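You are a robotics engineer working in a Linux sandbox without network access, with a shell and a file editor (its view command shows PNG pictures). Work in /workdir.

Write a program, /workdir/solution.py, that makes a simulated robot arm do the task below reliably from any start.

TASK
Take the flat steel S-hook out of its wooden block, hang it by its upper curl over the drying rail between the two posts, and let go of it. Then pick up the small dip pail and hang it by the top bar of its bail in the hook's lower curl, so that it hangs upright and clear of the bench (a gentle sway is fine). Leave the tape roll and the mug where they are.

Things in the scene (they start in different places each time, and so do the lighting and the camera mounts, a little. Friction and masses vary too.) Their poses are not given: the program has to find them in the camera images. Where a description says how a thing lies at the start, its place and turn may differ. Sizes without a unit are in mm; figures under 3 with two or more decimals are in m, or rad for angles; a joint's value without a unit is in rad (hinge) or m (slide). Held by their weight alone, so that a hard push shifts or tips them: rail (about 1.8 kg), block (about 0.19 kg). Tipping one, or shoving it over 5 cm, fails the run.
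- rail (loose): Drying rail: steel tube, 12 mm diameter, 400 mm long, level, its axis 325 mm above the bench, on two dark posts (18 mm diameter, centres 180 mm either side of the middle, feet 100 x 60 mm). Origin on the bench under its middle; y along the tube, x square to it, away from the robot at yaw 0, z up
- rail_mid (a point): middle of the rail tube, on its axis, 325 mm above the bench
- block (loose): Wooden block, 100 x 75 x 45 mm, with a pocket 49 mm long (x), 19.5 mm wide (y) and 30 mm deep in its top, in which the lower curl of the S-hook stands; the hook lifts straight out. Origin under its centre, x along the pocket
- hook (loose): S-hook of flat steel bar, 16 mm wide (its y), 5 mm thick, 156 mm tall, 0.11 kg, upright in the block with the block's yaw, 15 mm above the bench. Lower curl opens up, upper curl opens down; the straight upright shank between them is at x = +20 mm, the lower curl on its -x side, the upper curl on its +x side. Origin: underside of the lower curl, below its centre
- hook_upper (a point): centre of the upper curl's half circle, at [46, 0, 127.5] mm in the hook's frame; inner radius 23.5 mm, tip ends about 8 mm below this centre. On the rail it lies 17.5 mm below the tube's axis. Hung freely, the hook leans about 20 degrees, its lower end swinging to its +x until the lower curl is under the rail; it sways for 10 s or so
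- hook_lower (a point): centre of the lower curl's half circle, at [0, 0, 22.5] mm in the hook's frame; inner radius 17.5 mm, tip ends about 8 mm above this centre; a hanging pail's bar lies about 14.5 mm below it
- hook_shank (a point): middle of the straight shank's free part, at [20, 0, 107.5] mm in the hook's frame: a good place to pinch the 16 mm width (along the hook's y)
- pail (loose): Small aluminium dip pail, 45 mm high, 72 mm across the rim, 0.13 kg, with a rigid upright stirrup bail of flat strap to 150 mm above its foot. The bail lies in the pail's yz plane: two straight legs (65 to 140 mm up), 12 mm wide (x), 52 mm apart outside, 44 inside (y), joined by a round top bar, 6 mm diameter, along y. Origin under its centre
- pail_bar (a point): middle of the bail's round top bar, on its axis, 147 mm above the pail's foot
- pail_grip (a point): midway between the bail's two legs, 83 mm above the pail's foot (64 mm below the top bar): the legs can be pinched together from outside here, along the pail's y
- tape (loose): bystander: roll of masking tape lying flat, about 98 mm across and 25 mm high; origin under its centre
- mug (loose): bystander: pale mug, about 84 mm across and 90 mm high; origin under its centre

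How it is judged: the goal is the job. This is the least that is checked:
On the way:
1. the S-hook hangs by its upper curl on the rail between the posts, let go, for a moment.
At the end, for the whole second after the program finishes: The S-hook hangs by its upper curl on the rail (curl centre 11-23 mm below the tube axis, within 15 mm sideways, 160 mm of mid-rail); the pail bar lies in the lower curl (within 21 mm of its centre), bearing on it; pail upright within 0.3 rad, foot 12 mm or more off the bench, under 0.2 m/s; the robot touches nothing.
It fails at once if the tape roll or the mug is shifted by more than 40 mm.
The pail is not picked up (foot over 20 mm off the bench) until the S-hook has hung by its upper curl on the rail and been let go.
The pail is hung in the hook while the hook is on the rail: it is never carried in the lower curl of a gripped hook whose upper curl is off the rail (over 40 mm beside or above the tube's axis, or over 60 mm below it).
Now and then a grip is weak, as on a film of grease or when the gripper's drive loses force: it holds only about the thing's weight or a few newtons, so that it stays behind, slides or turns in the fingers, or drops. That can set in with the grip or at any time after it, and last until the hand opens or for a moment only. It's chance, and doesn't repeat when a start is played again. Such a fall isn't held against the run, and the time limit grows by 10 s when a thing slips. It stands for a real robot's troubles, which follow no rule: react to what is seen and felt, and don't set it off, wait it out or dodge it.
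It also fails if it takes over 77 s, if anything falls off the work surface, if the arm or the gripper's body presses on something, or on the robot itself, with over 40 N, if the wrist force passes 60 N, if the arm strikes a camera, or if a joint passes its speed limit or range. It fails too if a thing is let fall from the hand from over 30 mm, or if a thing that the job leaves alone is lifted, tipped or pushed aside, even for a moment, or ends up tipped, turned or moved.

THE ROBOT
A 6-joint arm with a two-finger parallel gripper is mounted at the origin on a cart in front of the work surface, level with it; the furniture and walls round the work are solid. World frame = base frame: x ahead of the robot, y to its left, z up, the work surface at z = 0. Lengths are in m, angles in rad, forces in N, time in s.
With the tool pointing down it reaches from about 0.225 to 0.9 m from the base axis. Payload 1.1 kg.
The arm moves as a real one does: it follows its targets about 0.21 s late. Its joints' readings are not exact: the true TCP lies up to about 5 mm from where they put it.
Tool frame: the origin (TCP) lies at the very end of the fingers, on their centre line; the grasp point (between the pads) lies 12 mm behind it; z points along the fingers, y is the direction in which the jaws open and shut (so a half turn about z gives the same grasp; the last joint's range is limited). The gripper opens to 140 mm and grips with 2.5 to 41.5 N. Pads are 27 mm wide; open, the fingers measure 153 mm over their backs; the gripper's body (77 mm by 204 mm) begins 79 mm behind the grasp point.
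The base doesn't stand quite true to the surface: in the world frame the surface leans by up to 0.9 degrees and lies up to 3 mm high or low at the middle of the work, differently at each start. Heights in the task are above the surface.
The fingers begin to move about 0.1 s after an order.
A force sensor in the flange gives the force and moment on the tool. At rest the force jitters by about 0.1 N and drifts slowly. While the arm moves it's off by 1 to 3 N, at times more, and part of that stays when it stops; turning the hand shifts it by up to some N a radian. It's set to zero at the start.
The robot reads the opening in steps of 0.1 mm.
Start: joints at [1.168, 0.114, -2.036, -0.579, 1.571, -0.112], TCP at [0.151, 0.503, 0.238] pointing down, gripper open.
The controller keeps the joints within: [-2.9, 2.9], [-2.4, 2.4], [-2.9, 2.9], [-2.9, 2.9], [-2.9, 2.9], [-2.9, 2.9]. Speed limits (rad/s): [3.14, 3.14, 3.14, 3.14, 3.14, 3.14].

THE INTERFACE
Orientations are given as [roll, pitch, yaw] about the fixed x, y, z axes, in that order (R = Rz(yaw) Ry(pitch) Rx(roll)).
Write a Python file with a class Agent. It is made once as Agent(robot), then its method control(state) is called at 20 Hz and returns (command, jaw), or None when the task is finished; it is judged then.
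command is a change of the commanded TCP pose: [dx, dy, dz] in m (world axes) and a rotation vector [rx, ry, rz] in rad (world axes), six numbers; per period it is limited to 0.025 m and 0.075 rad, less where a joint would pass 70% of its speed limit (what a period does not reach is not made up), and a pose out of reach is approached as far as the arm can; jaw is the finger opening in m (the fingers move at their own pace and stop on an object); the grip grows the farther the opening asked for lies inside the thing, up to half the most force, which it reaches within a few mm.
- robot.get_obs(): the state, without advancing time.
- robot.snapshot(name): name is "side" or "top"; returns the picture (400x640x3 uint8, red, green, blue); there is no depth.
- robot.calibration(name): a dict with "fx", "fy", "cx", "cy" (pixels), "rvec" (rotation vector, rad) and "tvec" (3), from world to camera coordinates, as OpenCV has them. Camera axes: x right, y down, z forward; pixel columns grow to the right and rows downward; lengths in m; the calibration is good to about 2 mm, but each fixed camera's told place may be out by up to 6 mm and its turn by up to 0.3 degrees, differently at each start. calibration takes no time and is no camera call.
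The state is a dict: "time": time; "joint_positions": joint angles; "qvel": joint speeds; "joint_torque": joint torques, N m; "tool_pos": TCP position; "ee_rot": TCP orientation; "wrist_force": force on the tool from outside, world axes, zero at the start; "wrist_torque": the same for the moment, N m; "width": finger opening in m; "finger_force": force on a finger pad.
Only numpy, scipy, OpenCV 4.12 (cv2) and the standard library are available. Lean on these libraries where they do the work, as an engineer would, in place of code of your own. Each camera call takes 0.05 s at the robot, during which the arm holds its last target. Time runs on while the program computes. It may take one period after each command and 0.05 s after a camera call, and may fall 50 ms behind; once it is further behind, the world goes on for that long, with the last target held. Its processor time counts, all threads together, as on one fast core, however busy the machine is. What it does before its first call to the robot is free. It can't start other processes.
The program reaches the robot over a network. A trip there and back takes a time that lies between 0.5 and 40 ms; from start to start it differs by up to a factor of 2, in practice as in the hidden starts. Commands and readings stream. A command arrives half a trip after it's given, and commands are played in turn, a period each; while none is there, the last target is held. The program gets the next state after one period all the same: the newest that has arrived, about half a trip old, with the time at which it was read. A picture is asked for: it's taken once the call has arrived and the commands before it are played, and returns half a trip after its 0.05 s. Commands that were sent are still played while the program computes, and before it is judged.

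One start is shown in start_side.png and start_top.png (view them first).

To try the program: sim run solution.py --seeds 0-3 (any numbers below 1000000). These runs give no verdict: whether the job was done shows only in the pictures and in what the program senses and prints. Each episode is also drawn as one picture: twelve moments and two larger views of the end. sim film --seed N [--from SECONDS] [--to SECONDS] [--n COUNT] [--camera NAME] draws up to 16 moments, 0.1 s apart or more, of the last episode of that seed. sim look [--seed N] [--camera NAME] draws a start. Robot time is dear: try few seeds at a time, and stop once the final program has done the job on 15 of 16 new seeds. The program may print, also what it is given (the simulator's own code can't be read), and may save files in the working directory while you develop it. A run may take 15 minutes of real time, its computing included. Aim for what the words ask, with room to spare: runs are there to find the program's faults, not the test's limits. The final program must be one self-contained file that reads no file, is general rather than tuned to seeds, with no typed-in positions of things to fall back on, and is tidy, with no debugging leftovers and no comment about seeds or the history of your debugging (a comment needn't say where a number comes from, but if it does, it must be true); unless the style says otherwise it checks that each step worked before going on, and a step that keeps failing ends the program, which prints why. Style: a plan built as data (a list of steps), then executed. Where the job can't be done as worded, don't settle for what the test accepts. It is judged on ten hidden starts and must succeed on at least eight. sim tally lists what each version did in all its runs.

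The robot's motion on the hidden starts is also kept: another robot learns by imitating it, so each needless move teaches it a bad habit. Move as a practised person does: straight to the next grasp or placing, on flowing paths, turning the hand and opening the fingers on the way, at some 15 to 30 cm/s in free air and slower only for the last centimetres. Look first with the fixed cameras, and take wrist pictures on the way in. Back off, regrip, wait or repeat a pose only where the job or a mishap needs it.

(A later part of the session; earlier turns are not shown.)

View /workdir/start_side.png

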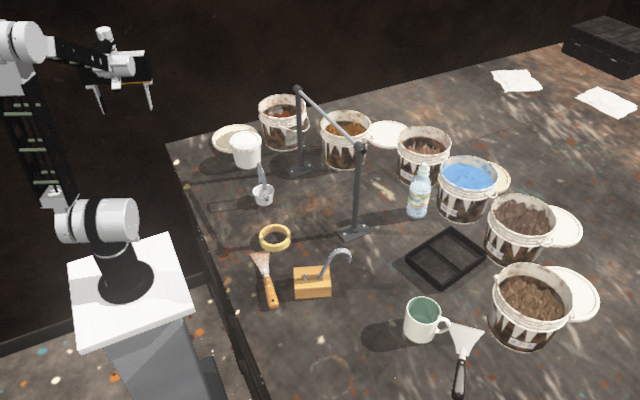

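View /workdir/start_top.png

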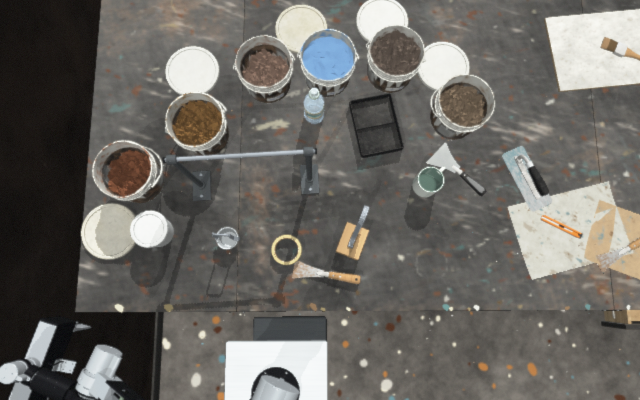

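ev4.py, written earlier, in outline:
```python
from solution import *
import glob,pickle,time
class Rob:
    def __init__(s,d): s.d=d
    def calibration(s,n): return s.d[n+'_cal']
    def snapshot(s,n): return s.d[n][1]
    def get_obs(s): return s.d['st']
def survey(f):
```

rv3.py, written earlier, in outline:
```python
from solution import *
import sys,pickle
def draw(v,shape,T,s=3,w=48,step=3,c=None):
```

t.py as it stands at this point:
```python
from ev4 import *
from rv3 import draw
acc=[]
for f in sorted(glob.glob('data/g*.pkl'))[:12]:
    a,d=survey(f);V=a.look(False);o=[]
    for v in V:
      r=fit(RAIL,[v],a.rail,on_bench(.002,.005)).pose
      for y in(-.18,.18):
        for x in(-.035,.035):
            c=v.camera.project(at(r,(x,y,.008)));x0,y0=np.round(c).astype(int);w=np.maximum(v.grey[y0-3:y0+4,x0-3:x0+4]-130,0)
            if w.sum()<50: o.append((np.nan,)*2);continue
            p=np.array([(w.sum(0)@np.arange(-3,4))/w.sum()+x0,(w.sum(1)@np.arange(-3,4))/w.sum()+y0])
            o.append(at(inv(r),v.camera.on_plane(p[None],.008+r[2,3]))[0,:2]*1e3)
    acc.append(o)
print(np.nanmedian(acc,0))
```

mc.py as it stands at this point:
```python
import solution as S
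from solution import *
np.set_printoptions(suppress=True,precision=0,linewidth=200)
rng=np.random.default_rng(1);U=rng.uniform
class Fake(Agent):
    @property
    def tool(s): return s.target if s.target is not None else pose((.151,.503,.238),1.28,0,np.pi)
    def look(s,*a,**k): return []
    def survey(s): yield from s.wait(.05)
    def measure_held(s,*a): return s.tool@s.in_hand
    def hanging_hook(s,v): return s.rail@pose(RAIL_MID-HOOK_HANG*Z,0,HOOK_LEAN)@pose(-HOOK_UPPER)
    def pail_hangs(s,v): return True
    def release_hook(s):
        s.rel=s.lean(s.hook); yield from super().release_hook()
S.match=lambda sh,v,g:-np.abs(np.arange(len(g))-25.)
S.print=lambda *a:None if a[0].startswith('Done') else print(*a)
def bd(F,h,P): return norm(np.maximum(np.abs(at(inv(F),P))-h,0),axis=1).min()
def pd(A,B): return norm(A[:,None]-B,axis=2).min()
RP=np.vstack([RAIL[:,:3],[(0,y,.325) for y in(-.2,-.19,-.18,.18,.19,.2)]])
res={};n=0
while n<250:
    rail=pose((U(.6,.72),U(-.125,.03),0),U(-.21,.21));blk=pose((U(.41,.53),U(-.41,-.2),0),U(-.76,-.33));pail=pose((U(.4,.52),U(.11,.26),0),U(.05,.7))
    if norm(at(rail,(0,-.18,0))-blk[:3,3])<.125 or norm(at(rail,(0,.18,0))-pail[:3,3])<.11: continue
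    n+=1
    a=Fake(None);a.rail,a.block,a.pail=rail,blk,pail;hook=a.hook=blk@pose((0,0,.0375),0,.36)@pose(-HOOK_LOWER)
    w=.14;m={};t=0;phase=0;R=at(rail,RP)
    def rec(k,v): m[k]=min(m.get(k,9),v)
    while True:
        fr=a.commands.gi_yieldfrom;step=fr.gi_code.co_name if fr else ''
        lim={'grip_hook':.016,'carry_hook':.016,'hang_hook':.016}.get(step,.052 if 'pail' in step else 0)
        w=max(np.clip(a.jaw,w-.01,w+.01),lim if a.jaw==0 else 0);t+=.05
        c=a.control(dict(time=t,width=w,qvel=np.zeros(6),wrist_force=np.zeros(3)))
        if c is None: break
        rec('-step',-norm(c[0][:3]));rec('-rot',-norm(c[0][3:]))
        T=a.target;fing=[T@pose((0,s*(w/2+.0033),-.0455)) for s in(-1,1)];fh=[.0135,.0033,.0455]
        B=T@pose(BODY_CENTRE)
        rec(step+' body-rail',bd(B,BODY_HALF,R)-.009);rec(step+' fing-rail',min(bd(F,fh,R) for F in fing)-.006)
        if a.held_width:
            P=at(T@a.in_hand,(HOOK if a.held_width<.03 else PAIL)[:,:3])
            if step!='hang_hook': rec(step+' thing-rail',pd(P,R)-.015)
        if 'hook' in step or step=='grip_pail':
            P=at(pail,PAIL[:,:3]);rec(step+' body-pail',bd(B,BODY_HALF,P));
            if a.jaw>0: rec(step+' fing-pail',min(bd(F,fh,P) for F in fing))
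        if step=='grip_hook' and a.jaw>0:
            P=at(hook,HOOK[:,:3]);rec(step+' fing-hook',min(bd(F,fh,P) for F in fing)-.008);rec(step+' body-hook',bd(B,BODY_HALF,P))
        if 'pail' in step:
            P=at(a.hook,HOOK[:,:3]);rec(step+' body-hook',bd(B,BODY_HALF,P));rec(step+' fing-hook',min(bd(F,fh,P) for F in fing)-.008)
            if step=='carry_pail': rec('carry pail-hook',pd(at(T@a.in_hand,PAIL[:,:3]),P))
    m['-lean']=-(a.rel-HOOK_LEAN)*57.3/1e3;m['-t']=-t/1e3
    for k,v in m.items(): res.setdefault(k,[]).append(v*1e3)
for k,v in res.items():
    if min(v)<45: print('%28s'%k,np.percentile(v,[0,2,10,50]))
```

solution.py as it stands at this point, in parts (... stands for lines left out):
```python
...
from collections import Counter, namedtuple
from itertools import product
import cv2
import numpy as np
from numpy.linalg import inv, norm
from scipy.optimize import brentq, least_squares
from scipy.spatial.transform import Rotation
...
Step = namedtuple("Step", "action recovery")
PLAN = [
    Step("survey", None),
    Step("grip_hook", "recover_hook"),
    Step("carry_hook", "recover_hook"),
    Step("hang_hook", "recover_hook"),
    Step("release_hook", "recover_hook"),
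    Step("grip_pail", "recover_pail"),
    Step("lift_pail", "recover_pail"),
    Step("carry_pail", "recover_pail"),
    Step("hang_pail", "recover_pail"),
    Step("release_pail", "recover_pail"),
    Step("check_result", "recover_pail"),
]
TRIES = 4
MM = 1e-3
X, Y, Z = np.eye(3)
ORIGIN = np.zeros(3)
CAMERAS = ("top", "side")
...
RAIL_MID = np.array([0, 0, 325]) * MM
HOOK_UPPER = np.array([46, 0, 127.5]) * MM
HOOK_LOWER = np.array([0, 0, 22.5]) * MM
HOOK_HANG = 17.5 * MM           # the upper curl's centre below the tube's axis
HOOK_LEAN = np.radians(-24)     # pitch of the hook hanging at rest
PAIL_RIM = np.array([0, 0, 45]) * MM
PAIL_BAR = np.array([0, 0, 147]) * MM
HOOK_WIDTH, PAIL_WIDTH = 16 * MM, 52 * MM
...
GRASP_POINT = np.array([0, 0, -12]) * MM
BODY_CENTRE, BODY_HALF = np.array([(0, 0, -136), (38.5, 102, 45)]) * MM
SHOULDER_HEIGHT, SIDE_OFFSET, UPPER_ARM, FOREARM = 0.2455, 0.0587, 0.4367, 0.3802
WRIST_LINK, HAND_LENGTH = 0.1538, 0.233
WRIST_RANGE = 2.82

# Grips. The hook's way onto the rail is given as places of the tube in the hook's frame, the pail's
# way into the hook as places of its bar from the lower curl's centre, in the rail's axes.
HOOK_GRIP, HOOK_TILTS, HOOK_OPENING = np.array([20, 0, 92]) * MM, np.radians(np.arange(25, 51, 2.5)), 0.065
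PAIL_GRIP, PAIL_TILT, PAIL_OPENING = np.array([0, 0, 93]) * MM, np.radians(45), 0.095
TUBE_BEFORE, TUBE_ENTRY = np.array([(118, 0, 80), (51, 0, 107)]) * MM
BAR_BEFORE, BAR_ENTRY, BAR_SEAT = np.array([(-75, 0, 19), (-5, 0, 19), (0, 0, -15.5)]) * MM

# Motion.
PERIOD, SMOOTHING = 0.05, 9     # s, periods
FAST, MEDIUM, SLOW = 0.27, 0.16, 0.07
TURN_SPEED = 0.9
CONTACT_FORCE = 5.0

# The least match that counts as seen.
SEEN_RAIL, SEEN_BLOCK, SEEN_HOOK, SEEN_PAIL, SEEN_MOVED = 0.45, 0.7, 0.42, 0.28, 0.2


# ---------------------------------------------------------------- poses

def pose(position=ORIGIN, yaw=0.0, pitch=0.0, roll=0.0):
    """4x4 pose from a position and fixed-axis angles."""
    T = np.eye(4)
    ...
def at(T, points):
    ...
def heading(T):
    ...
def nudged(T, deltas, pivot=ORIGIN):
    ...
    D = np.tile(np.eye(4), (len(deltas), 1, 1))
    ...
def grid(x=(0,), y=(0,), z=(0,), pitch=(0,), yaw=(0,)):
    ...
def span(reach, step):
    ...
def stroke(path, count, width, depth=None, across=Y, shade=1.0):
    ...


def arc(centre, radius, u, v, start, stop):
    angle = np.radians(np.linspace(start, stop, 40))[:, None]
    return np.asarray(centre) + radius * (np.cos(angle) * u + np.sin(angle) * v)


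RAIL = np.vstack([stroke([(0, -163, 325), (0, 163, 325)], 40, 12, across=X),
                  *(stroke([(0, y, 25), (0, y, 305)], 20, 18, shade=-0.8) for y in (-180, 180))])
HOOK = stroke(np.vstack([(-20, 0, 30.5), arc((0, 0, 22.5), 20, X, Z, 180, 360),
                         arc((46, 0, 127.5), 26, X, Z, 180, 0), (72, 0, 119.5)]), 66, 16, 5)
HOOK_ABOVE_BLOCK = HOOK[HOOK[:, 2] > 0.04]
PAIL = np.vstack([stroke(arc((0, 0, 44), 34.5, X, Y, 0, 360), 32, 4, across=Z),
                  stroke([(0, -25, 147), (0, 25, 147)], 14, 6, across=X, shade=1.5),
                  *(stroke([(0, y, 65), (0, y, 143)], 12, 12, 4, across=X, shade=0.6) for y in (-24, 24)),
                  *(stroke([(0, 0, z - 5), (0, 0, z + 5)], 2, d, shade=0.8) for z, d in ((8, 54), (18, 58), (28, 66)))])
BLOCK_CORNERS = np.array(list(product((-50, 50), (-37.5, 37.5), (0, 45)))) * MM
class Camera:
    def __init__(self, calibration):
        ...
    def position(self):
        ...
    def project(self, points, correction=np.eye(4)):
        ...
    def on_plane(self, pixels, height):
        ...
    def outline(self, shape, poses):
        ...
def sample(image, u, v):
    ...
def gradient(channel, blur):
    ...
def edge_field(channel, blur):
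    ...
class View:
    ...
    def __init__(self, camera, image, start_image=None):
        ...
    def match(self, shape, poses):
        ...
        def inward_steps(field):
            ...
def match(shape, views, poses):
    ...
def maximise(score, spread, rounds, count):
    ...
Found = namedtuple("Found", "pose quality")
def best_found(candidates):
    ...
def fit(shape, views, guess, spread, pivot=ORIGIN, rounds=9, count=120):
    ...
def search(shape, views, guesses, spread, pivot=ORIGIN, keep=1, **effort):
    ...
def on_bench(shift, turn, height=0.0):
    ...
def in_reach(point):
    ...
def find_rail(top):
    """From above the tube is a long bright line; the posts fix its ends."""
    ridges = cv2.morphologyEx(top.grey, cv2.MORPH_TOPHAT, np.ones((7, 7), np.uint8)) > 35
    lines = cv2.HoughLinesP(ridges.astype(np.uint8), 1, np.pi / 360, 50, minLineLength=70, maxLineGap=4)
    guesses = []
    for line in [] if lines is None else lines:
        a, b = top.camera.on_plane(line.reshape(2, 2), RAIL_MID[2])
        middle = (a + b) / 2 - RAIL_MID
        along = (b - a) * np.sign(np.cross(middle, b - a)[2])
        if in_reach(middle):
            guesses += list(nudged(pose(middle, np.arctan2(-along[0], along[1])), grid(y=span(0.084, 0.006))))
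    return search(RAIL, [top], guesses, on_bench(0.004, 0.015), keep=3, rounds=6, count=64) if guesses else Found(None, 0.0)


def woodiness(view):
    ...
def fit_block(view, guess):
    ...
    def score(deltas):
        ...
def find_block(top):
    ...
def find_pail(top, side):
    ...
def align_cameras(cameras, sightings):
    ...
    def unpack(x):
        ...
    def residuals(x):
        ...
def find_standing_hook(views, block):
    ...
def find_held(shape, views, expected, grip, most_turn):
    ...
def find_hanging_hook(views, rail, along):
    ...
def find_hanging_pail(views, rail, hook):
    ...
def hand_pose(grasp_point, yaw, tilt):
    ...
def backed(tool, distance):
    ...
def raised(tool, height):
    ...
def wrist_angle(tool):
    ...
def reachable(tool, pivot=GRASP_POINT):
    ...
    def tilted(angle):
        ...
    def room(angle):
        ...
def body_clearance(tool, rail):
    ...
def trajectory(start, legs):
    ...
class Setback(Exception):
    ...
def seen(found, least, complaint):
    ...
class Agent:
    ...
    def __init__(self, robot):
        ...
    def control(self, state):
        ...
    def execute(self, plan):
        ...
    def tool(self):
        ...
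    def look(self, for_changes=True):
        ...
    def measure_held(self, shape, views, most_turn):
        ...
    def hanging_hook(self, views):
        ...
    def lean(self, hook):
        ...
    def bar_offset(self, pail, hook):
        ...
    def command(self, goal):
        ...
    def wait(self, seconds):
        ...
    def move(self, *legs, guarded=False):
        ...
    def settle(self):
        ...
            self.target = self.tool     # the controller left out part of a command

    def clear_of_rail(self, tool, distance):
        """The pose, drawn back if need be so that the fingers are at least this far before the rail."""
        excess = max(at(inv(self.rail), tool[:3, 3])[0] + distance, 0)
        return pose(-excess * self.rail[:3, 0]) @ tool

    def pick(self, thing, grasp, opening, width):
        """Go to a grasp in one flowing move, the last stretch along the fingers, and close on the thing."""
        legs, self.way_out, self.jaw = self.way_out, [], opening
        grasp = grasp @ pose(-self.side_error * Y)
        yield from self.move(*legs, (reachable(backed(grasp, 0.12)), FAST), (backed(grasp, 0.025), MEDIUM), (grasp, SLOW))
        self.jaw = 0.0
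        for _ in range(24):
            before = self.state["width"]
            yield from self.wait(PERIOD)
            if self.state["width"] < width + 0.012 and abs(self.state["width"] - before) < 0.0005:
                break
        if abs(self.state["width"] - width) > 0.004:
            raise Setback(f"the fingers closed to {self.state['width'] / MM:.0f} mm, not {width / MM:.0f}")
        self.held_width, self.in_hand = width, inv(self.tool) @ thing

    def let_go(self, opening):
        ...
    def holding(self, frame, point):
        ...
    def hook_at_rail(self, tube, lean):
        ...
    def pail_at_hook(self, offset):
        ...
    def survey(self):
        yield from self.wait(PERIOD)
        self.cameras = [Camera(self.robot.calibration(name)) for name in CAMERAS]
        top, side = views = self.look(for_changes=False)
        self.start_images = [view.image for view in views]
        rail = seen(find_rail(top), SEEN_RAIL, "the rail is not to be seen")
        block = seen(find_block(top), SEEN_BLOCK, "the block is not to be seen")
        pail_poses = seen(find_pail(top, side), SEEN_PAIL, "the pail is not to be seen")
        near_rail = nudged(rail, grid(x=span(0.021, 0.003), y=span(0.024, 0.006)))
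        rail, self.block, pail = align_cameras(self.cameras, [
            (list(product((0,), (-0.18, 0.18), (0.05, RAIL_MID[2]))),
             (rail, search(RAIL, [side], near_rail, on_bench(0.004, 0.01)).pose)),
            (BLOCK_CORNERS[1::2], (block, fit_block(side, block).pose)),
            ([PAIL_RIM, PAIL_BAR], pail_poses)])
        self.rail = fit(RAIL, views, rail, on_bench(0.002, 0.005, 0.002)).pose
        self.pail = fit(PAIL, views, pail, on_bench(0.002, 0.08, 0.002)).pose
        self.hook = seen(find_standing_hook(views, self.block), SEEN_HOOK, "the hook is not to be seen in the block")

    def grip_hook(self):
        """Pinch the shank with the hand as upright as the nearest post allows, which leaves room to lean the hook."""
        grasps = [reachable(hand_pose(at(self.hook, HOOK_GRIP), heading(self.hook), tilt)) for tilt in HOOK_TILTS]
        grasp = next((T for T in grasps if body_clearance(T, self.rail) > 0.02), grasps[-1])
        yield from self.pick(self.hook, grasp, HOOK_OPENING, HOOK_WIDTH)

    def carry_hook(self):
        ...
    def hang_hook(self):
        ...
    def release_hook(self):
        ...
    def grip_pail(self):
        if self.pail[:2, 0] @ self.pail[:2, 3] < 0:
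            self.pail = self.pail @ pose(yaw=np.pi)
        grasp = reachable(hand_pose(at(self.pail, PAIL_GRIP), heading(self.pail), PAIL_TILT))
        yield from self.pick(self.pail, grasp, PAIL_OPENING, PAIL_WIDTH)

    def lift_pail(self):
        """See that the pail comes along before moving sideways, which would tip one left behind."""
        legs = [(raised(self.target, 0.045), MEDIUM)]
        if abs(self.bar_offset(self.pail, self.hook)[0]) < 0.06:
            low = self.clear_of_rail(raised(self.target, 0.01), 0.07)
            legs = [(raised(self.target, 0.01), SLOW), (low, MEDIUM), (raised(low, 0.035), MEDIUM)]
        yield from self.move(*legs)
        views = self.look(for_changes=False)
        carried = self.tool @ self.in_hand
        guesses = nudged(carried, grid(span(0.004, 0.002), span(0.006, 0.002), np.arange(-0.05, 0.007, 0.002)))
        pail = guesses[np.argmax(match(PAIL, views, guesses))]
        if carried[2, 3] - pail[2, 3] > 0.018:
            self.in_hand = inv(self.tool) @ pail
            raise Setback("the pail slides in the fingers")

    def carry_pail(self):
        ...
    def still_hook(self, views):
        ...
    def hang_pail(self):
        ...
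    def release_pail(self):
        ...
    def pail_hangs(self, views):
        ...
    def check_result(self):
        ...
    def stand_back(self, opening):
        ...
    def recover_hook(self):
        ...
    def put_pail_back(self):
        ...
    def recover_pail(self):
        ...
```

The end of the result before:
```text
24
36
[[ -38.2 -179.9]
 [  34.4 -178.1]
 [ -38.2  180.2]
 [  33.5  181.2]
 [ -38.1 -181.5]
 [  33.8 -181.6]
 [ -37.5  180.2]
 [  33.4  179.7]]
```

```bash
cd /workdir; python3 - <<'E'
def rep(s,a,b):
    assert s.count(a)==1,a
    return s.replace(a,b)
s=open('solution.py').read()
s=rep(s,'''RAIL = np.vstack([stroke([(0, -163, 325), (0, 163, 325)], 40, 12, across=X),
                  *(stroke([(0, y, 25), (0, y, 305)], 20, 18, shade=-0.8) for y in (-180, 180))])
''','''def bolt(centre):
    """A bright bolt head, as two short bars that cross."""
    return np.vstack([stroke([centre - along, centre + along], 2, 10, 2, across, shade=2.0) for along, across in ((X, Y), (Y, X))])


RAIL = np.vstack([stroke([(0, -163, 325), (0, 163, 325)], 40, 12, across=X, shade=1.3),
                  *(stroke([(0, y, 25), (0, y, 305)], 16, 18, shade=-0.7) for y in (-180, 180)),
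                  *(bolt((x, y, 6)) for x in (-36, 36) for y in (-180, 180))])
''')
s=rep(s,"grid(y=span(0.084, 0.006))","grid(y=span(0.084, 0.003))")
s=rep(s,"the posts fix its ends","the posts and their feet fix its ends")
s=rep(s,"y=span(0.024, 0.006)","y=span(0.024, 0.003)")
s=rep(s,"search(RAIL, [side], near_rail, on_bench(0.004, 0.01))","search(RAIL, [side], near_rail, on_bench(0.003, 0.01), keep=2)")
open('solution.py','w').write(s)
E
cat > t.py <<'E'
from ev4 import *
import solution as S
from rv3 import draw,load
ls=S.least_squares
def spy(*a,**k):
    r=ls(*a,**k);S.last=r;return r
S.least_squares=spy
fs=sorted(glob.glob('data/g*.pkl'));ims=[]
def run(a,name):
    V=a.look(False);f3=lambda T:np.r_[T[:3,3]*1e3,heading(T)*57.3]
    one=lambda sh,T,sp:(lambda A,B:(at(A,sh[:,:3]).mean(0)-at(B,sh[:,:3]).mean(0))[:2]*1e3)(*[fit(sh,[v],T,sp).pose for v in V])
    print(name,' '.join('%.2f'%x.quality for x in(find_rail(V[0]),find_block(V[0]),find_pail(*V),find_standing_hook(V,a.block))),'cost %4.1f'%S.last.cost,'%.1f'%np.abs(S.last.fun[:15]).max(),f3(a.rail),f3(a.block),'%.1f'%np.degrees(np.arccos(a.hook[2,2])),f3(a.pail),one(RAIL,a.rail,on_bench(.003,.005)),one(PAIL,a.pail,on_bench(.003,.01)))
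    ims.append(np.hstack([draw(v,sh,T,3,26,2) for sh,T in((HOOK,a.hook),(PAIL,a.pail)) for v in V]))
for f in fs:
    a,d=survey(f);run(a,f[5:10])
for f in (6893,8244,4219,3680):
    log,P=load(f);d={'st':log[0][0]}
    for n,v in zip(CAMERAS,P[0]['V']):
        c=v.camera;d[n]=[v.image]*2;d[n+'_cal']=dict(fx=c.focal[0],fy=c.focal[1],cx=c.centre[0],cy=c.centre[1],tvec=c.from_world[:3,3],rvec=Rotation.from_matrix(c.from_world[:3,:3]).as_rotvec())
    a=Agent(Rob(d));a.state=d['st'];a.target=a.tool;list(a.survey());run(a,f)
    W=[View(c,i,s) for c,i,s in zip(a.cameras,P[5]['ims'],P[0]['ims'])];h=find_hanging_hook(W,a.rail,0);print('    ',h.quality,(at(inv(a.rail)@h.pose,HOOK_UPPER)-RAIL_MID)*1e3)
cv2.imwrite('z.png',np.vstack([np.hstack(ims[i:i+3]) for i in range(12,39,3)]))
E
OMP_NUM_THREADS=1 python3 t.py
```

View /workdir/z.png

```text
g000. 1.30 1.29 0.59 0.87 cost  2.0 0.7 [ 688.3 -116.3    1.4  -11.4] [ 496.7 -245.8    0.   158. ] 20.5 [508.9 205.5   0.6   8.8] [0.4 0.2] [-0.6  0.3]
g001. 1.22 1.30 0.63 0.84 cost  2.1 0.6 [651.2 -10.6   1.6  -9.5] [ 511.9 -266.6    0.3  140.5] 21.2 [463.5 224.1   0.2  18.2] [ 0.2 -0.2] [-0.5  0.5]
g002. 1.17 1.33 0.48 0.66 cost  7.0 0.6 [712.8 -46.    1.2   4.7] [ 466.6 -391.9    1.2  155.2] 19.2 [481.8 227.3  -1.7  30.7] [-0.8 -1. ] [-1.1  1.8]
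g003. 1.14 1.34 0.46 0.68 cost  3.9 0.9 [695.1 -23.   -0.7  10.5] [ 422.8 -395.7   -0.1  155. ] 21.7 [450.3 176.2  -0.5  17.3] [0.6 1.7] [-0.5  0.2]
g004. 1.16 1.35 0.50 0.68 cost  1.4 0.3 [680.9 -54.5   1.5  -9.6] [ 444.4 -354.     0.7  137.7] 20.7 [507.5 249.4  -1.4  21.9] [-0.1  0.7] [0.6 0.2]
g005. 1.30 1.30 0.52 0.63 cost  4.3 0.7 [635.    2.    2.8   9.7] [ 486.7 -296.2   -0.5  158.8] 20.4 [485.9 185.2   0.9  33.2] [ 0.1 -0.4] [ 0.  -0.4]
g006. 1.10 1.24 0.55 0.73 cost  3.6 0.9 [690.2 -21.3   1.2  -5.7] [ 524.  -290.     0.3  160.1] 20.8 [415.3 226.8   1.1  36.4] [0.2 0.6] [-1.   0.3]
g007. 1.20 1.34 0.56 0.64 cost  6.5 0.7 [611.2 -27.    2.2  -6.4] [ 448.5 -273.1   -0.   155.4] 19.7 [450.4 172.7  -0.3   3.8] [-0.6 -0.6] [-0.6  0.1]
g008. 1.38 1.27 0.58 0.73 cost  2.6 0.4 [674.7 -61.5   0.5  -1.2] [ 434.7 -325.6    0.4  140.3] 19.6 [417.2 121.6  -2.2  16.6] [-0.1  1. ] [-0.5  1. ]
g009. 1.14 1.31 0.50 0.83 cost  3.2 0.7 [671.1 -54.4   1.7  -3.5] [ 487.1 -213.     0.   150.9] 20.9 [480.5 134.1   1.8  12.3] [0.3 0.5] [-0.3 -0.8]
g010. 1.15 1.34 0.49 0.70 cost  3.2 1.2 [634.1  19.6   1.1  -9.4] [ 459.2 -281.     0.2  160.2] 20.4 [470.1 130.4  -1.2  33.2] [ 0.6 -0. ] [-0.4  0.4]
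g011. 1.32 1.26 0.45 0.85 cost  4.4 0.8 [634.1 -80.1   2.  -10.6] [ 480.2 -310.3    1.1  138.7] 18.1 [457.2 251.   -2.3  21.3] [-0.6 -0.5] [0.4 0.6]
g1646 1.31 1.28 0.61 0.73 cost  5.8 1.2 [599.3 -57.3   0.3  -4.8] [ 475.7 -318.8   -0.4  151.7] 20.3 [559.2 219.2  -1.5  14.1] [ 0.2 -0.2] [-0.6  1.4]
g2186 1.29 1.31 0.57 0.64 cost  3.3 0.9 [629.7 -32.4   1.5   2.8] [ 501.5 -347.    -0.4  160.5] 20.0 [497.2 170.3   0.3  16.4] [ 0.  -0.9] [-0.1 -0.4]
g2252 1.09 1.30 0.49 0.60 cost  5.5 0.6 [643.2 -75.6   0.8  -9.3] [ 512.4 -358.8    1.1  151.3] 18.9 [455.8 233.9  -2.5  19.1] [-1.7 -1.2] [-0.3  2.8]
g2373 1.14 1.31 0.57 0.59 cost  2.6 0.7 [630.5 -59.8  -0.6 -10.4] [ 472.4 -349.8    0.8  157.7] 20.1 [420.3 193.9  -1.2   9.4] [0.  0.3] [-0.7  1.3]
g4159 1.26 1.29 0.58 0.69 cost  3.8 0.5 [678.7  32.    2.8  10.1] [ 494.1 -298.5   -0.   158.5] 20.3 [431.3 162.7  -1.4   9.7] [-0.3 -0.4] [0.4 0.8]
g4203 1.18 1.30 0.66 0.75 cost  3.8 0.9 [ 709.3 -116.5    2.3   -7.2] [ 496.3 -261.2   -0.3  152.4] 21.0 [539.  211.9   1.3   8.8] [0.1 2.4] [-0.4 -0. ]
g4697 1.22 1.34 0.53 0.60 cost  3.1 0.9 [634.6 -22.4   0.6   3.1] [ 505.4 -276.8   -0.3  158.2] 20.2 [434.7 165.3  -1.1  28.5] [-0.4  0.5] [-0.1  0.3]
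g5048 1.28 1.36 0.51 1.13 cost  4.9 0.9 [ 692.3 -121.6    2.4   -1.1] [ 456.3 -322.     0.9  145.3] 20.2 [403.1 136.6  -2.2   4.5] [-0.5  0.1] [0.8 0.5]
g5189 1.31 1.33 0.58 0.60 cost  1.9 0.7 [636.9  -5.2   1.1   7.3] [ 479.9 -381.     0.7  148.6] 19.3 [400.5 155.2  -1.9   3.9] [-0.4  0.5] [-0.1  0.9]
g5731 1.15 1.35 0.61 0.78 cost  5.3 1.1 [667.4 -27.    3.4  -7.3] [ 433.8 -385.5    0.4  142.4] 20.1 [457.5 193.3   0.5  19.8] [-0.7 -1.5] [-0.4  0. ]
g6744 1.25 1.30 0.58 0.68 cost  2.7 0.7 [658.6  19.3   1.4  -4.2] [ 434.4 -407.1    0.1  135.6] 20.8 [520.9 249.6   0.1  15.4] [-0.4  0.3] [-0.4  0.1]
g7077 1.31 1.32 0.57 0.74 cost  4.1 1.0 [628.8 -75.9   1.1   9. ] [ 470.7 -335.8    0.9  150.5] 18.9 [451.2 193.3  -1.8  19. ] [-0.4  0. ] [-0.4  0.4]
g7119 1.32 1.07 0.60 0.78 cost  6.3 1.0 [ 647.6 -116.1    2.2    4.7] [ 495.6 -238.8    1.1  151.8] 19.5 [486.8 201.6  -2.3  16.2] [-0.6 -0.1] [0.  0.8]
g7227 1.23 1.31 0.47 1.12 cost  2.5 0.8 [632.5 -20.8   1.4  -3.5] [ 513.2 -354.5   -0.7  150.5] 21.2 [488.5 237.9   1.8  19.8] [ 0.7 -0.4] [-0.6 -0.1]
g7944 1.25 1.29 0.53 0.69 cost  4.2 0.8 [ 649.4 -122.3   -0.5    3.7] [ 493.9 -322.5    0.7  142.7] 20.0 [456.1 161.4  -2.4  18.1] [0.1 0.1] [-0.3  1. ]
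g8220 1.24 1.30 0.49 0.77 cost  1.6 0.7 [666.7 -31.9   0.9   7.6] [ 482.9 -346.5   -0.2  169.4] 21.3 [500.2 176.7   0.5  17.7] [0.2 0.1] [-1.4  0.7]
g8227 1.27 1.32 0.43 0.82 cost  4.8 1.0 [689.5 -52.3   1.7  10.5] [ 465.3 -288.5    0.2  163.5] 19.6 [464.1 232.6  -1.7  27.5] [-0.3 -1. ] [-1.1  1.7]
g8309 1.33 1.29 0.49 0.75 cost  4.4 0.7 [626.  -90.    1.    8.7] [ 493.1 -270.4    0.9  148.6] 19.7 [476.6 187.1  -3.1  39.8] [ 0.  -0.7] [-0.7  1. ]
g8342 1.16 1.33 0.57 0.86 cost  8.3 0.8 [690.   -7.4   0.6   1.3] [ 494.5 -321.3    0.5  137.3] 20.2 [485.2 129.9  -3.9  31.2] [-1.6  0. ] [-0.2  0.5]
g8411 1.25 1.34 0.55 0.76 cost 12.3 1.7 [665.9 -10.5   1.   -3.8] [ 501.3 -362.7    2.2  147. ] 18.7 [471.3 190.   -2.5  24. ] [-1.1  0.1] [-0.3  3. ]
g8565 1.29 1.32 0.53 0.79 cost  2.8 0.9 [649.4 -93.    1.4   1.7] [ 443.2 -281.6    0.5  140.5] 20.2 [489.  139.9  -0.9  27.3] [-0.2 -0.1] [-0.1  0.5]
g9376 1.30 1.32 0.55 0.69 cost  3.0 0.9 [707.5 -41.    2.1   2.5] [ 518.9 -232.3    0.2  142.4] 20.2 [482.9 230.3  -0.9  18.5] [-0.2  0.2] [0.1 0. ]
g9689 1.25 1.29 0.54 0.68 cost  4.3 0.8 [602.3  10.7   2.3  -8.2] [ 466.6 -271.    -0.3  160. ] 20.1 [480.  241.   -0.4  41.1] [-0.8 -0.4] [ 0.3 -0.2]
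g9795 1.22 1.35 0.54 1.10 cost  2.9 0.6 [682.3 -78.7   0.7  -1. ] [ 442.9 -363.8    0.3  143.6] 20.5 [421.  119.5  -1.7  13. ] [-0.1 -1.5] [-0.9  2. ]
6893 1.23 1.22 0.45 0.97 cost  8.2 0.9 [637.8 -76.5   0.1   0.7] [ 505.9 -407.5    1.5  158.1] 19.9 [502.8 205.3  -3.3  21.3] [-1.4  0.8] [0.2 1.6]
     1.1357834339141846 [ -0.2   6.4 -18.8]
8244 1.04 1.34 0.51 0.54 cost  3.4 0.7 [626.6 -61.1   0.2  -7.2] [ 453.9 -285.7    0.6  146.9] 20.0 [489.5 215.5  -0.8   8.6] [0.2 0.7] [-0.1  4. ]
     0.8077084422111511 [  0.    2.7 -19.1]
4219 1.36 1.27 0.59 0.81 cost  0.3 0.1 [693.7 -39.4   0.9   1.5] [ 519.  -329.6    0.3  159.2] 20.2 [457.2 175.4  -1.    2.4] [-0.   0.8] [0.1 0. ]
     0.9244352579116821 [  1.1   3.3 -19.7]
3680 1.06 1.33 0.53 0.69 cost  1.7 0.7 [ 590.3 -143.6    1.1   -3. ] [ 404.  -347.7    0.3  150.5] 20.5 [473.5 188.3  -1.4  36.3] [0.1 0.7] [-0.5  0.7]
     1.1831574440002441 [  1.1   4.3 -19. ]
```

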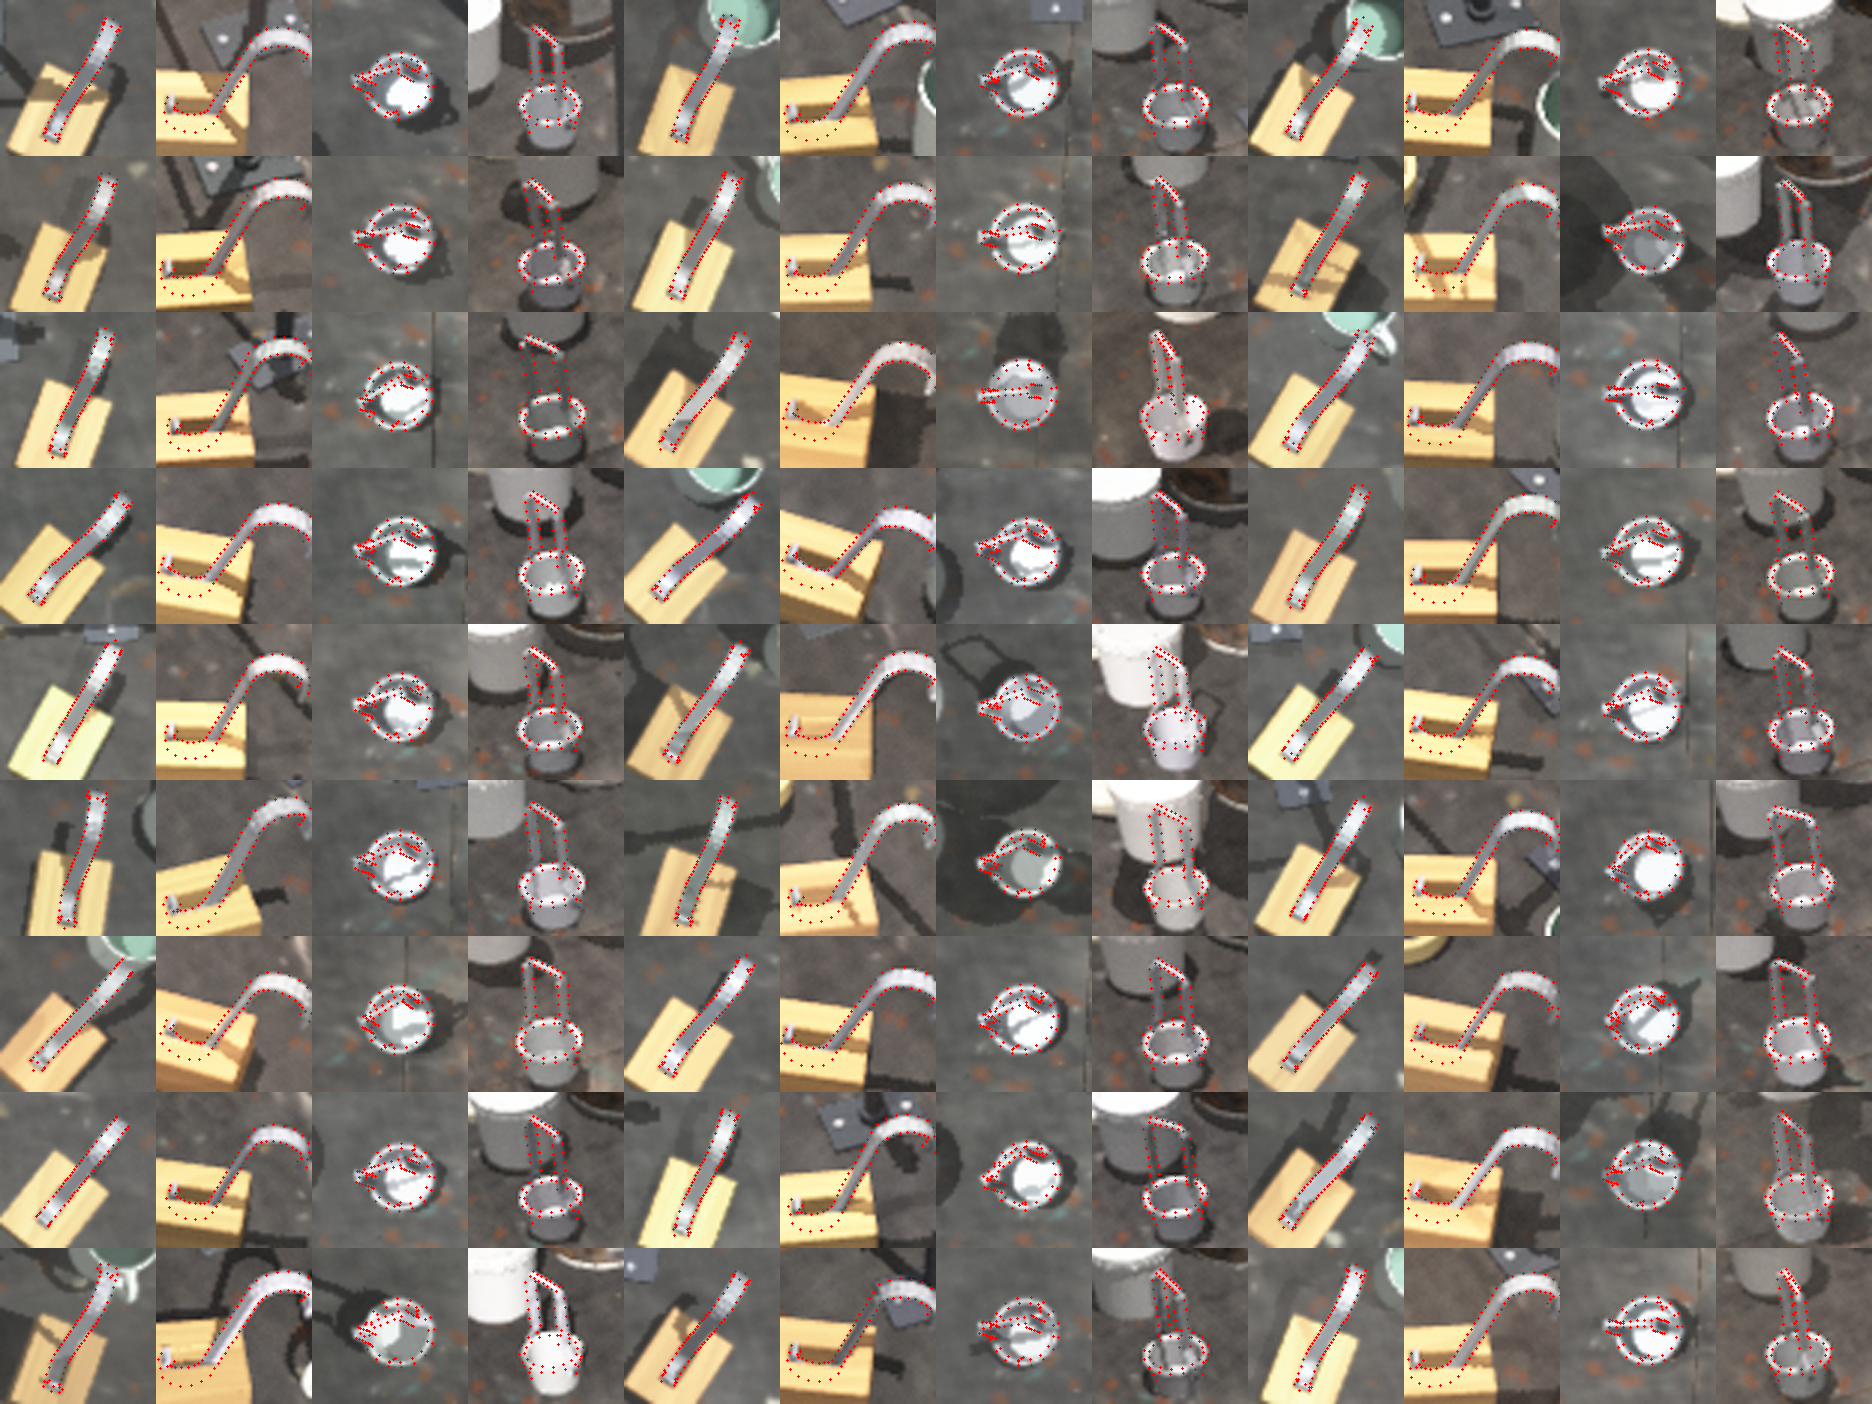

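```bash
cd /workdir; cat > t.py <<'E'
import pickle,numpy as np,glob
for f in sorted(glob.glob('data/[rs]*.pkl')):
    log,_=pickle.load(open(f,'rb'));seg=[];cur=[]
    for s,T,j in log:
        if j==0: cur.append(s)
        elif cur: seg.append(cur);cur=[]
    if cur: seg.append(cur)
    for c in seg:
        ff=np.array([s['finger_force'] for s in c]);w=np.array([s['width'] for s in c])*1e3;k=np.argmax(ff>0)+4
        if ff[k:].min()<19 or np.ptp(w[k:])>.5: print(f,'t0 %.1f'%c[0]['time'],np.round(ff[k-4:]).astype(int).tolist(),np.round(w[k-4::4],1).tolist())
E
python3 t.py
python3 - <<'E'
def rep(s,a,b):
    assert s.count(a)==1,a
    return s.replace(a,b)
s=open('/workdir/solution.py').read()
s=rep(s,"0.45, 0.7, 0.42, 0.28, 0.2","0.6, 0.7, 0.36, 0.28, 0.2")
s=rep(s,"if abs(self.bar_offset(self.pail, self.hook)[0]) < 0.06:","if norm(self.bar_offset(self.pail, self.hook)[:2]) < 0.06:     # it stands under the hook")
s=rep(s,"PAIL_GRIP, PAIL_TILT, PAIL_OPENING = np.array([0, 0, 93]) * MM, np.radians(45), 0.095","PAIL_GRIP, PAIL_TILTS, PAIL_OPENING = np.array([0, 0, 93]) * MM, np.radians(np.arange(45, 56, 2.5)), 0.095")
s=rep(s,'''        """Pinch the shank with the hand as upright as the nearest post allows, which leaves room to lean the hook."""
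        grasps = [reachable(hand_pose(at(self.hook, HOOK_GRIP), heading(self.hook), tilt)) for tilt in HOOK_TILTS]
        grasp = next((T for T in grasps if body_clearance(T, self.rail) > 0.02), grasps[-1])
        yield from self.pick(self.hook, grasp, HOOK_OPENING, HOOK_WIDTH)
''','''        yield from self.pick(self.hook, HOOK_GRIP, HOOK_TILTS, HOOK_OPENING, HOOK_WIDTH)
''')
s=rep(s,'''        grasp = reachable(hand_pose(at(self.pail, PAIL_GRIP), heading(self.pail), PAIL_TILT))
        yield from self.pick(self.pail, grasp, PAIL_OPENING, PAIL_WIDTH)
''','''        yield from self.pick(self.pail, PAIL_GRIP, PAIL_TILTS, PAIL_OPENING, PAIL_WIDTH)
''')
s=rep(s,'''    def pick(self, thing, grasp, opening, width):
        """Go to a grasp in one flowing move, the last stretch along the fingers, and close on the thing."""
        legs, self.way_out, self.jaw = self.way_out, [], opening
        grasp = grasp @ pose(-self.side_error * Y)
''','''    def pick(self, thing, grip, tilts, opening, width):
        """Go to the thing in one flowing move and pinch it, at the first tilt that keeps the hand off the posts."""
        grasps = [reachable(hand_pose(at(thing, grip), heading(thing), tilt) @ pose(-self.side_error * Y)) for tilt in tilts]
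        grasp = next((T for T in grasps if body_clearance(T, self.rail) > 0.02), grasps[-1])
        legs, self.way_out, self.jaw = self.way_out, [], opening
''')
open('/workdir/solution.py','w').write(s)
s=open('/workdir/mc.py').read()
s=s.replace("U(.6,.72),U(-.125,.03)","U(.58,.72),U(-.15,.04)").replace("U(.41,.53),U(-.41,-.2),0),U(-.76,-.33)","U(.4,.54),U(-.42,-.2),0),U(-.8,-.15)").replace("U(.4,.52),U(.11,.26),0),U(.05,.7)","U(.39,.58),U(.11,.26),0),U(0,.75)").replace("<.11:","<.10:").replace("n<250","n<400").replace("<.125","<.115")
open('/workdir/mc.py','w').write(s)
E
OMP_NUM_THREADS=1 python3 mc.py
```

```text
data/r007.pkl t0 5.1 [0, 20, 21, 21, 21, 21, 21, 21, 21, 21, 21, 20, 20, 20, 20, 20, 20, 20, 20, 20, 20, 20, 20, 20, 20, 20, 20, 20, 20, 20, 20, 20, 20, 20, 20, 20, 20, 20, 20, 20, 20, 20, 20, 20, 20, 20, 20, 16, 10, 21, 21, 21, 21, 21, 21, 21, 21, 21, 21, 21, 21, 21, 21, 21, 21, 21, 21, 21, 21, 21, 21, 21, 21, 21, 21, 21, 21, 21, 21, 21, 21, 21, 21, 21, 21, 21] [27.5, 15.7, 15.7, 15.7, 15.7, 15.7, 15.7, 15.7, 15.7, 15.7, 15.7, 15.7, 15.8, 15.7, 15.7, 15.7, 15.7, 15.7, 15.7, 15.7, 15.7, 15.7]
data/r007.pkl t0 13.7 [9, 21, 21, 21, 21, 21, 21, 21, 21, 21, 21, 21, 21, 21, 21, 21, 21, 21, 21, 21, 21, 21, 21, 21, 21, 21, 21, 21, 21, 21, 21, 21, 21, 21, 21, 21, 21, 21, 21, 21, 21, 13, 21, 21, 21, 21, 21, 21, 21, 21, 21, 21, 21, 21, 21, 21, 21, 21, 21, 21, 21, 21, 21, 21, 21, 21, 21, 21, 21, 21, 21, 21, 21, 21, 21, 21, 21, 21, 21] [51.8, 51.8, 51.8, 51.8, 51.8, 51.8, 51.8, 51.8, 51.8, 51.8, 51.8, 51.8, 51.8, 51.8, 51.8, 51.8, 51.8, 51.8, 51.8, 51.8]
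data/s4219.pkl t0 13.4 [9, 21, 21, 21, 21, 21, 21, 21, 21, 21, 21, 21, 21, 21, 21, 21, 21, 21, 21, 21, 21, 21, 21, 21, 21, 21, 21, 21, 21, 12, 21, 21, 21, 21, 21, 21, 21, 21, 21, 21, 21, 21, 21, 21, 21, 21, 21, 21, 21, 21, 21, 21, 21, 21, 21, 21, 21, 21, 21, 21, 21, 21, 21, 21, 21, 21, 21, 21, 21, 21, 21, 21, 21, 21, 21, 21, 21, 21] [51.8, 51.8, 51.8, 51.8, 51.8, 51.8, 51.8, 51.8, 51.8, 51.8, 51.8, 51.8, 51.8, 51.8, 51.8, 51.8, 51.8, 51.8, 51.8, 51.8]
data/s5639.pkl t0 12.9 [19, 21, 21, 21, 21, 14, 14, 14, 14, 14, 14, 21, 21, 21, 21, 21, 21, 21, 21, 21, 21, 21, 21, 21, 21, 21, 21, 21, 21, 21, 21, 21, 21, 21, 21, 21, 21, 21, 21, 21, 21, 21, 21, 21, 21, 21, 21, 21, 21, 21, 21, 21, 21, 21, 21, 21, 21, 21, 21, 21, 21, 21, 21, 21, 21, 21, 21, 21, 21, 21, 21, 21, 21, 21, 21, 21, 21, 21, 21, 21, 21] [52.1, 51.8, 52.0, 51.8, 51.8, 51.8, 51.8, 51.8, 51.8, 51.8, 51.8, 51.8, 51.8, 51.8, 51.8, 51.8, 51.8, 51.8, 51.8, 51.8, 51.8]
                       -step [-14. -14. -14. -14.]
                        -rot [-45. -45. -45. -44.]
         grip_hook body-rail [ 11.  21.  42. 117.]
         grip_hook fing-rail [ 41.  54.  76. 141.]
         grip_hook fing-hook [24. 24. 24. 24.]
        grip_hook thing-rail [ -2.  34.  72. 152.]
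        carry_hook body-rail [  9.  20.  39. 104.]
        carry_hook fing-rail [35. 56. 75. 75.]
       carry_hook thing-rail [-2. 15. 39. 47.]
         hang_hook fing-rail [14. 15. 17. 17.]
      release_hook fing-rail [41. 41. 41. 41.]
         grip_pail body-rail [14. 35. 62. 62.]
         grip_pail fing-rail [41. 42. 42. 42.]
         grip_pail body-pail [36. 38. 40. 41.]
         grip_pail fing-pail [23. 23. 23. 23.]
         grip_pail body-hook [24. 48. 48. 48.]
         grip_pail fing-hook [20. 20. 20. 20.]
        grip_pail thing-rail [ 33.  44.  65. 131.]
         lift_pail body-rail [ 13.  35.  88. 173.]
        lift_pail thing-rail [ 34.  44.  65. 131.]
         lift_pail body-hook [ 24.  80. 138. 217.]
        carry_pail body-rail [ 10.  25.  86. 118.]
        carry_pail fing-rail [ 35.  46.  59. 106.]
       carry_pail thing-rail [29. 32. 39. 89.]
        carry_pail body-hook [28. 75. 88. 95.]
        carry_pail fing-hook [36. 38. 40. 44.]
         hang_pail body-hook [13. 15. 16. 17.]
         hang_pail fing-hook [18. 18. 18. 18.]
      release_pail body-hook [13. 15. 16. 17.]
      release_pail fing-hook [24. 25. 26. 27.]
                       -lean [-21.  -1.  -0.  -0.]
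                          -t [-18. -18. -18. -17.]
```

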